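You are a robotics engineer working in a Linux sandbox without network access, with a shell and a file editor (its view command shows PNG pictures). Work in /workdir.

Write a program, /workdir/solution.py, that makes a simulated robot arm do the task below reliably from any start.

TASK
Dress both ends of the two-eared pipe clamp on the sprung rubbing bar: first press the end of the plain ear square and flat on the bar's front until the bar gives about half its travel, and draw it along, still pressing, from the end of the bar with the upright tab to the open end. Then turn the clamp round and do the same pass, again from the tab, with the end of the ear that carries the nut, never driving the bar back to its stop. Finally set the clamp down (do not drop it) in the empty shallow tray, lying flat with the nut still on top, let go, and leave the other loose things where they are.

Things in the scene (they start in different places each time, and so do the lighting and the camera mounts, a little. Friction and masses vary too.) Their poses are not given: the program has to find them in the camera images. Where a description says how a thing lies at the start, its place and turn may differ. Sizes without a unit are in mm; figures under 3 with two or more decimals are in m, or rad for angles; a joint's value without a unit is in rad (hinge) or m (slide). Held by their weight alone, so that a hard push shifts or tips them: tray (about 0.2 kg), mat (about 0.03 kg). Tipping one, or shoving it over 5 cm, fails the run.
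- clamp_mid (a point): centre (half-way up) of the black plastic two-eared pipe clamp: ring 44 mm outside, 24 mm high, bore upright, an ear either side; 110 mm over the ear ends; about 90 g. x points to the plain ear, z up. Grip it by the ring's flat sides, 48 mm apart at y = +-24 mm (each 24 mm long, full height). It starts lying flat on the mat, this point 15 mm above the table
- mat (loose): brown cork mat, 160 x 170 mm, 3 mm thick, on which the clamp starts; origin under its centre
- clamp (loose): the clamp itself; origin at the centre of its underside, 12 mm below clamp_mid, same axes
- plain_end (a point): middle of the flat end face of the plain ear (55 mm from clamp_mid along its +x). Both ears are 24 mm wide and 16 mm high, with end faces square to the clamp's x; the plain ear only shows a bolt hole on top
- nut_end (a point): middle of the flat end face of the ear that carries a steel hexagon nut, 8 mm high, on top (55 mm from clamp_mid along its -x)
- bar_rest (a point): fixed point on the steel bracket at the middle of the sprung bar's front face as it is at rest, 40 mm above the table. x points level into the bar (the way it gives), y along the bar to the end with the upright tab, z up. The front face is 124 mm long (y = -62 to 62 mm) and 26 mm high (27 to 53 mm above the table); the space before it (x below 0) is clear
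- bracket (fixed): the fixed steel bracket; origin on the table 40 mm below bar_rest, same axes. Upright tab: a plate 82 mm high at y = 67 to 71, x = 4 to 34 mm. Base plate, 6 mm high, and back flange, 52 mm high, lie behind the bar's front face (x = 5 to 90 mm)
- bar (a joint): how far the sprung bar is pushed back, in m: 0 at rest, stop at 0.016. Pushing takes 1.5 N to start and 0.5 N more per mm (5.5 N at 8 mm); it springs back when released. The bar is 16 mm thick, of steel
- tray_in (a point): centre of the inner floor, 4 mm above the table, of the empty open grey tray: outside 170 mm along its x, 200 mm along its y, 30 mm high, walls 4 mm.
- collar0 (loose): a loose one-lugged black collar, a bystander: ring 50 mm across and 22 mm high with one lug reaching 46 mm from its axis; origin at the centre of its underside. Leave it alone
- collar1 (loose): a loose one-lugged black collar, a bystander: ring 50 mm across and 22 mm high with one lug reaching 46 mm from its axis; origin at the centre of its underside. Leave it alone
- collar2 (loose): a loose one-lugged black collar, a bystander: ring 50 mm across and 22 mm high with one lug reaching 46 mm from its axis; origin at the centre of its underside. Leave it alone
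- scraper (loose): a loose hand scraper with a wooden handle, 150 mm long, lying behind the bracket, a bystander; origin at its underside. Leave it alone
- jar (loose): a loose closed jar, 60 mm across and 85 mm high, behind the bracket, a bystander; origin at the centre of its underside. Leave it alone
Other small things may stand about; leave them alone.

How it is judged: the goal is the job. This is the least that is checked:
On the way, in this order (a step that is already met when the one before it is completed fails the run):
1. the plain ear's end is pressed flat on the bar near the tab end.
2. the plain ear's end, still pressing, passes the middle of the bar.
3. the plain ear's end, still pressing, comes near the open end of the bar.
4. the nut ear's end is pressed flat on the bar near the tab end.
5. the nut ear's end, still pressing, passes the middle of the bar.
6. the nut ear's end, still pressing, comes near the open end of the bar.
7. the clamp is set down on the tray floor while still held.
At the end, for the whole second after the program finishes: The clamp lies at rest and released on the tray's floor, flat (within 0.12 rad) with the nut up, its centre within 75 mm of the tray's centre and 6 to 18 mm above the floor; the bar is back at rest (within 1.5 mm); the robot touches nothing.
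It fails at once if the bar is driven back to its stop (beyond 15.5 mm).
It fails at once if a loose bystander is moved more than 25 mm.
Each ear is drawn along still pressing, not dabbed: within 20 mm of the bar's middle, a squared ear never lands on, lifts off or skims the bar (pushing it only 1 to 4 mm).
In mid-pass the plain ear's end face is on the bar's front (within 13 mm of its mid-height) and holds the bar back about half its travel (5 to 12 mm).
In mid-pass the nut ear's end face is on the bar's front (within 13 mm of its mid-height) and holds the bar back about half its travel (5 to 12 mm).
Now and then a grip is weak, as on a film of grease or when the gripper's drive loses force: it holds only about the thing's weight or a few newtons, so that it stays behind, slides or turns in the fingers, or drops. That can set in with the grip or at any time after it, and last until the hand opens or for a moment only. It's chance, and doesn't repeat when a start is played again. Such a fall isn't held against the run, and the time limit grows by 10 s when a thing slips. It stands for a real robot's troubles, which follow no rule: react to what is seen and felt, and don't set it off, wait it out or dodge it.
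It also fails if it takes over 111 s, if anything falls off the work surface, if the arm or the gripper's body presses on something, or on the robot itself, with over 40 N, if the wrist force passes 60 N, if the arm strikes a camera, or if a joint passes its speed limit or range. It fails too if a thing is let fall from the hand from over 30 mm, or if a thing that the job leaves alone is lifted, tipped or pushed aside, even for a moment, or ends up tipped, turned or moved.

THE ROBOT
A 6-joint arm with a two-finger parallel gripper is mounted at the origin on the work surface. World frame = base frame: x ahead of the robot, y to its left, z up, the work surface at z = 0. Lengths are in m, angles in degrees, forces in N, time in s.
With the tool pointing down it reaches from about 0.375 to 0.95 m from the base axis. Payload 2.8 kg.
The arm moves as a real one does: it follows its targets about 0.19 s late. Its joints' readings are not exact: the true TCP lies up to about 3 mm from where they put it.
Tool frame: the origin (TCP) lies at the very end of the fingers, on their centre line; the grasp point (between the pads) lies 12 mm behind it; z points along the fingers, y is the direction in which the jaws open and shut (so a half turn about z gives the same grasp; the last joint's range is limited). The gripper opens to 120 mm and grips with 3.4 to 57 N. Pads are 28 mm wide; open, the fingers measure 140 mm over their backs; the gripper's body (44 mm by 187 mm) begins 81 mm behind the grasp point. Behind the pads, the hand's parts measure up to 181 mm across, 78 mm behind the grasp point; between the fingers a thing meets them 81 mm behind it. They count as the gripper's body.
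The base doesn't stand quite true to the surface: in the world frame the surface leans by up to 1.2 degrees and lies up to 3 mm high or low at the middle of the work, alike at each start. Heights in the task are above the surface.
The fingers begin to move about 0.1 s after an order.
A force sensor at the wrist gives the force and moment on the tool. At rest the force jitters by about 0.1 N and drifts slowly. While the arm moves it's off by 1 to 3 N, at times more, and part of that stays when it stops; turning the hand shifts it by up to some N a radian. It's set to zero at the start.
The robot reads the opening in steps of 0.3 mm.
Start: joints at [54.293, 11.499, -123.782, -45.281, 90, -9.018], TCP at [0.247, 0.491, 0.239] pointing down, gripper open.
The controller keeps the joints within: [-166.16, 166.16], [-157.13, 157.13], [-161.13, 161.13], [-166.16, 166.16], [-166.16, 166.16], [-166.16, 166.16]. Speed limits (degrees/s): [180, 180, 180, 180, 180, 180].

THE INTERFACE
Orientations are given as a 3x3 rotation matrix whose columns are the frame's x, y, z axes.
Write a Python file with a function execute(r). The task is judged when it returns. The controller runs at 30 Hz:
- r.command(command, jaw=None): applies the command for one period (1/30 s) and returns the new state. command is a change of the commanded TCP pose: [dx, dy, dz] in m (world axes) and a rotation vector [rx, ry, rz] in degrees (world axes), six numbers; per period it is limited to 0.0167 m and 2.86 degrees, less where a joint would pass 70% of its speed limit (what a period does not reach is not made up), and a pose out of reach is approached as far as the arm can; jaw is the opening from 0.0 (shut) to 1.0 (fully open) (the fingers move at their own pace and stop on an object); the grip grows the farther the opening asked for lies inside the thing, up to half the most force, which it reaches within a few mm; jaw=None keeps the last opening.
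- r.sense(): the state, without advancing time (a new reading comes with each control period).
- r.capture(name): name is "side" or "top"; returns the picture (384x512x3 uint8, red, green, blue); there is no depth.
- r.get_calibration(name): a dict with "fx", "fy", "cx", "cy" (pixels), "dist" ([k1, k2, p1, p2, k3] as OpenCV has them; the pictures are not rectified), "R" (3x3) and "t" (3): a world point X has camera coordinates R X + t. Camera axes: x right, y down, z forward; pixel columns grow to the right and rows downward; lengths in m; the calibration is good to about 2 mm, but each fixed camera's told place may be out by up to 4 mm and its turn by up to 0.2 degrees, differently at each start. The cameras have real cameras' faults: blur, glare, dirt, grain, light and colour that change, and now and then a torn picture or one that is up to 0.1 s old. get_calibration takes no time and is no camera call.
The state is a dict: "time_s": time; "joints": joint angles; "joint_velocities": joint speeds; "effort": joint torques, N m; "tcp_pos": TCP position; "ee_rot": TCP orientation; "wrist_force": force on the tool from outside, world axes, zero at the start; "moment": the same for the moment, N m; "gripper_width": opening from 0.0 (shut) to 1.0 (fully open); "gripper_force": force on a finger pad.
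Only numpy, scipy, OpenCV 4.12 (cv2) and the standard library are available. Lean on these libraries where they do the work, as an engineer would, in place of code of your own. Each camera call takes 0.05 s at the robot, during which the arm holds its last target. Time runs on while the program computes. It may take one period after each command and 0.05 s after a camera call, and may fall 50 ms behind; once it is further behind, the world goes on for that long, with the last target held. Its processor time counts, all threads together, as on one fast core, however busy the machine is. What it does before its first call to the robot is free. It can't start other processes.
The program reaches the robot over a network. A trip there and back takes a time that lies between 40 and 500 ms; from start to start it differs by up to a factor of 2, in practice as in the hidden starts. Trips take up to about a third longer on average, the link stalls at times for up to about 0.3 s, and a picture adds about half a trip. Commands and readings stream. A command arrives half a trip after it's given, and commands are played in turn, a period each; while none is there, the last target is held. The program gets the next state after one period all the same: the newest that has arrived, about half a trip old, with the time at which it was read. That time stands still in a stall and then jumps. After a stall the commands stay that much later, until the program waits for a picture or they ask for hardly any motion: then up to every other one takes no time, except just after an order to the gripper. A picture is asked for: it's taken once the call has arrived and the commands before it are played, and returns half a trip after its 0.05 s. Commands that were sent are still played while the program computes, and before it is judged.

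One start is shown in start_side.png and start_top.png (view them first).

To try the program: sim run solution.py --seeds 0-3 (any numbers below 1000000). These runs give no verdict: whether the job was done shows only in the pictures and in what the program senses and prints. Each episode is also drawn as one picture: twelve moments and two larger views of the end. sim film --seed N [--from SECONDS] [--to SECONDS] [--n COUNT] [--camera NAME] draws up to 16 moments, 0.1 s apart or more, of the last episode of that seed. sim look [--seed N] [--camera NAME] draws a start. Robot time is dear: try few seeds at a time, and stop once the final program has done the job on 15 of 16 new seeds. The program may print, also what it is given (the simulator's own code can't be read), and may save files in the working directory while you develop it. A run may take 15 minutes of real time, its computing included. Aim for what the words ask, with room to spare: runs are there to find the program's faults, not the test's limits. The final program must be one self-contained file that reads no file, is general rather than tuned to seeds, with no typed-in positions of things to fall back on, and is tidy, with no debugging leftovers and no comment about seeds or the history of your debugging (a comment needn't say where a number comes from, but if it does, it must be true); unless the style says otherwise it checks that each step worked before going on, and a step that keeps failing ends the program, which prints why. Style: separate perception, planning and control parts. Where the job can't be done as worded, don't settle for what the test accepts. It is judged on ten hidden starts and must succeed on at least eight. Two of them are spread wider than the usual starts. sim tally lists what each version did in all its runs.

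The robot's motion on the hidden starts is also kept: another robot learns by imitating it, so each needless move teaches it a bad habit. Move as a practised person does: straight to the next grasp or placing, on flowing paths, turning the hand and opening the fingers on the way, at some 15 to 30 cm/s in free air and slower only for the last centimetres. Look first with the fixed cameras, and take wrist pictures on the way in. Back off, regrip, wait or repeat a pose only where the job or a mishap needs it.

View /workdir/start_side.png

View /workdir/start_top.png

```bash
cd /workdir; ls -la; sim --help; sim run --help; sim look --help; sim film --help; nproc; python3 -V
```

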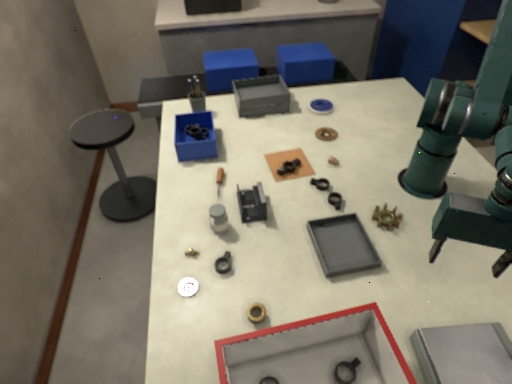

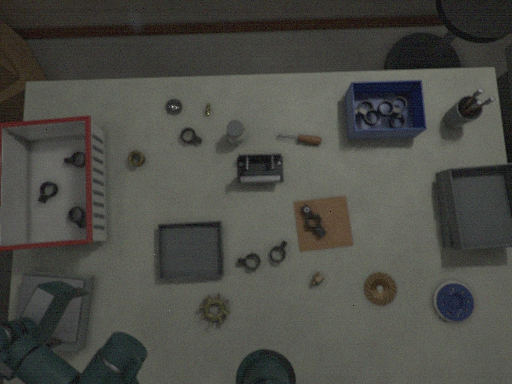

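```text
total 600
drwxr-xr-x  3 agent agent   4096 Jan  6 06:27 .
drwxr-xr-x 23 root  root    4096 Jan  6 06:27 ..
drwxr-xr-x  2 agent agent   4096 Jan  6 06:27 pics
-rw-r--r--  1 agent agent 250918 Jan  1  1970 start_side.png
-rw-r--r--  1 agent agent 345538 Jan  1  1970 start_top.png
usage: sim [-h] {run,look,film,tally} ...

positional arguments:
  {run,look,film,tally}

options:
  -h, --help            show this help message and exit
usage: sim run [-h] [--seeds SEEDS] [--film] program

positional arguments:
  program

options:
  -h, --help     show this help message and exit
  --seeds SEEDS
  --film
usage: sim look [-h] [--seed SEED] [--camera CAMERA]

options:
  -h, --help       show this help message and exit
  --seed SEED
  --camera CAMERA
usage: sim film [-h] [--seed SEED] [--from START] [--to STOP] [--n N]
                [--camera CAMERA]

options:
  -h, --help       show this help message and exit
  --seed SEED
  --from START
  --to STOP
  --n N
  --camera CAMERA
4
Python 3.13.15
```

```bash
cd /workdir; mkdir -p data; cat > grab.py <<'E'
import numpy as np, pickle, time, os
def execute(r):
    d={'cal':{n:r.get_calibration(n) for n in('side','top')},'s':r.sense(),'side':[],'top':[]}
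    for i in range(3):
        for n in('top','side'):
            d[n].append(r.capture(n)); print(n,r.sense()['time_s'])
    k=len(os.listdir('/workdir/data'))
    pickle.dump(d,open('/workdir/data/d%03d.pkl'%k,'wb'))
    print(k,d['cal'],d['s'])
E
sim run grab.py --seeds 0-0; ls data pics; sim look --seed 1; sim tally
```

```text
seed 0: ran (3.28 s)
  peaks (forces smoothed over 0.04 s; joint_speed as a share of its limit): {'wrist_N': 1.13, 'joint_speed': 0.01}
  printed:
    top 0.2333
    side 0.5917
    top 0.8917
    side 1.225
    top 1.5417
    side 1.8833
    0 {'side': {'fx': 345.12, 'fy': 344.74666666666667, 'cx': 263.21733333333333, 'cy': 191.98, 'dist': array([-5.457e-02,  6.415e-02,  2.800e-04, -1.000e-05, -2.073e-02]), 'R': array([[-0.98368351,  0.17829893,  0.02400509],
           [ 0.10349351,  0.66995506, -0.73515257],
           [-0.14715925, -0.72067309, -0.67747653]]), 't': array([ 0.58397156, -0.01933752,  1.26878002])}, 'top': {'fx': 366.37333333333333, 'fy': 366.37333333333333, 'cx': 255.5, 'cy': 191.5, 'dist': array([0., 0., 0., 0., 0.]), 'R': array([[-0.00574684, -0.99982317,  0.01790527],
           [-0.98461212,  0.00253016, -0.17473571],
           [ 0.17465951, -0.01863393, -0.98445255]]), 't': array([0.00214452, 0.5938217 , 1.0954707 ])}} {'time_s': 0.0, 'joints': array([  54.29541575,   11.779607  , -124.17415454,  -45.00378567,
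             89.99981556,   -9.02170727]), 'joint_velocities': array([-0.00567162,  0.7612283 , -1.31930844,  0.82664785, -0.15513138,
            0.02027631]), 'effort': array([-1.94715273e-01, -2.24602666e+01,  1.54238635e+01, -3.83581133e+00,
           -5.65389666e-03,  1.36902470e-02]), 'tcp_pos': array([0.24402109, 0.48728637, 0.23178287]), 'ee_rot': array([[ 0.44897276,  0.89349308, -0.00967325],
           [ 0.89339539, -0.44906945, -0.013465  ],
           [-0.01637485, -0.00259662, -0.99986255]]), 'wrist_force': array([0., 0., 0.]), 'moment': array([-3.60222632e-05, -5.06844752e-04,  3.06595662e-04]), 'gripper_force': 0.0, 'gripper_width': 1.0001332445036641}
1 run
data:
d000.pkl

pics:
picture: /workdir/pics/look_1.png
version 1, grab.py: 1 runs, on seeds 0; peak wrist force 1 N, highest fall 0 mm, largest shift of a thing to be left alone 0 mm
The program as it stands hasn't run.
```

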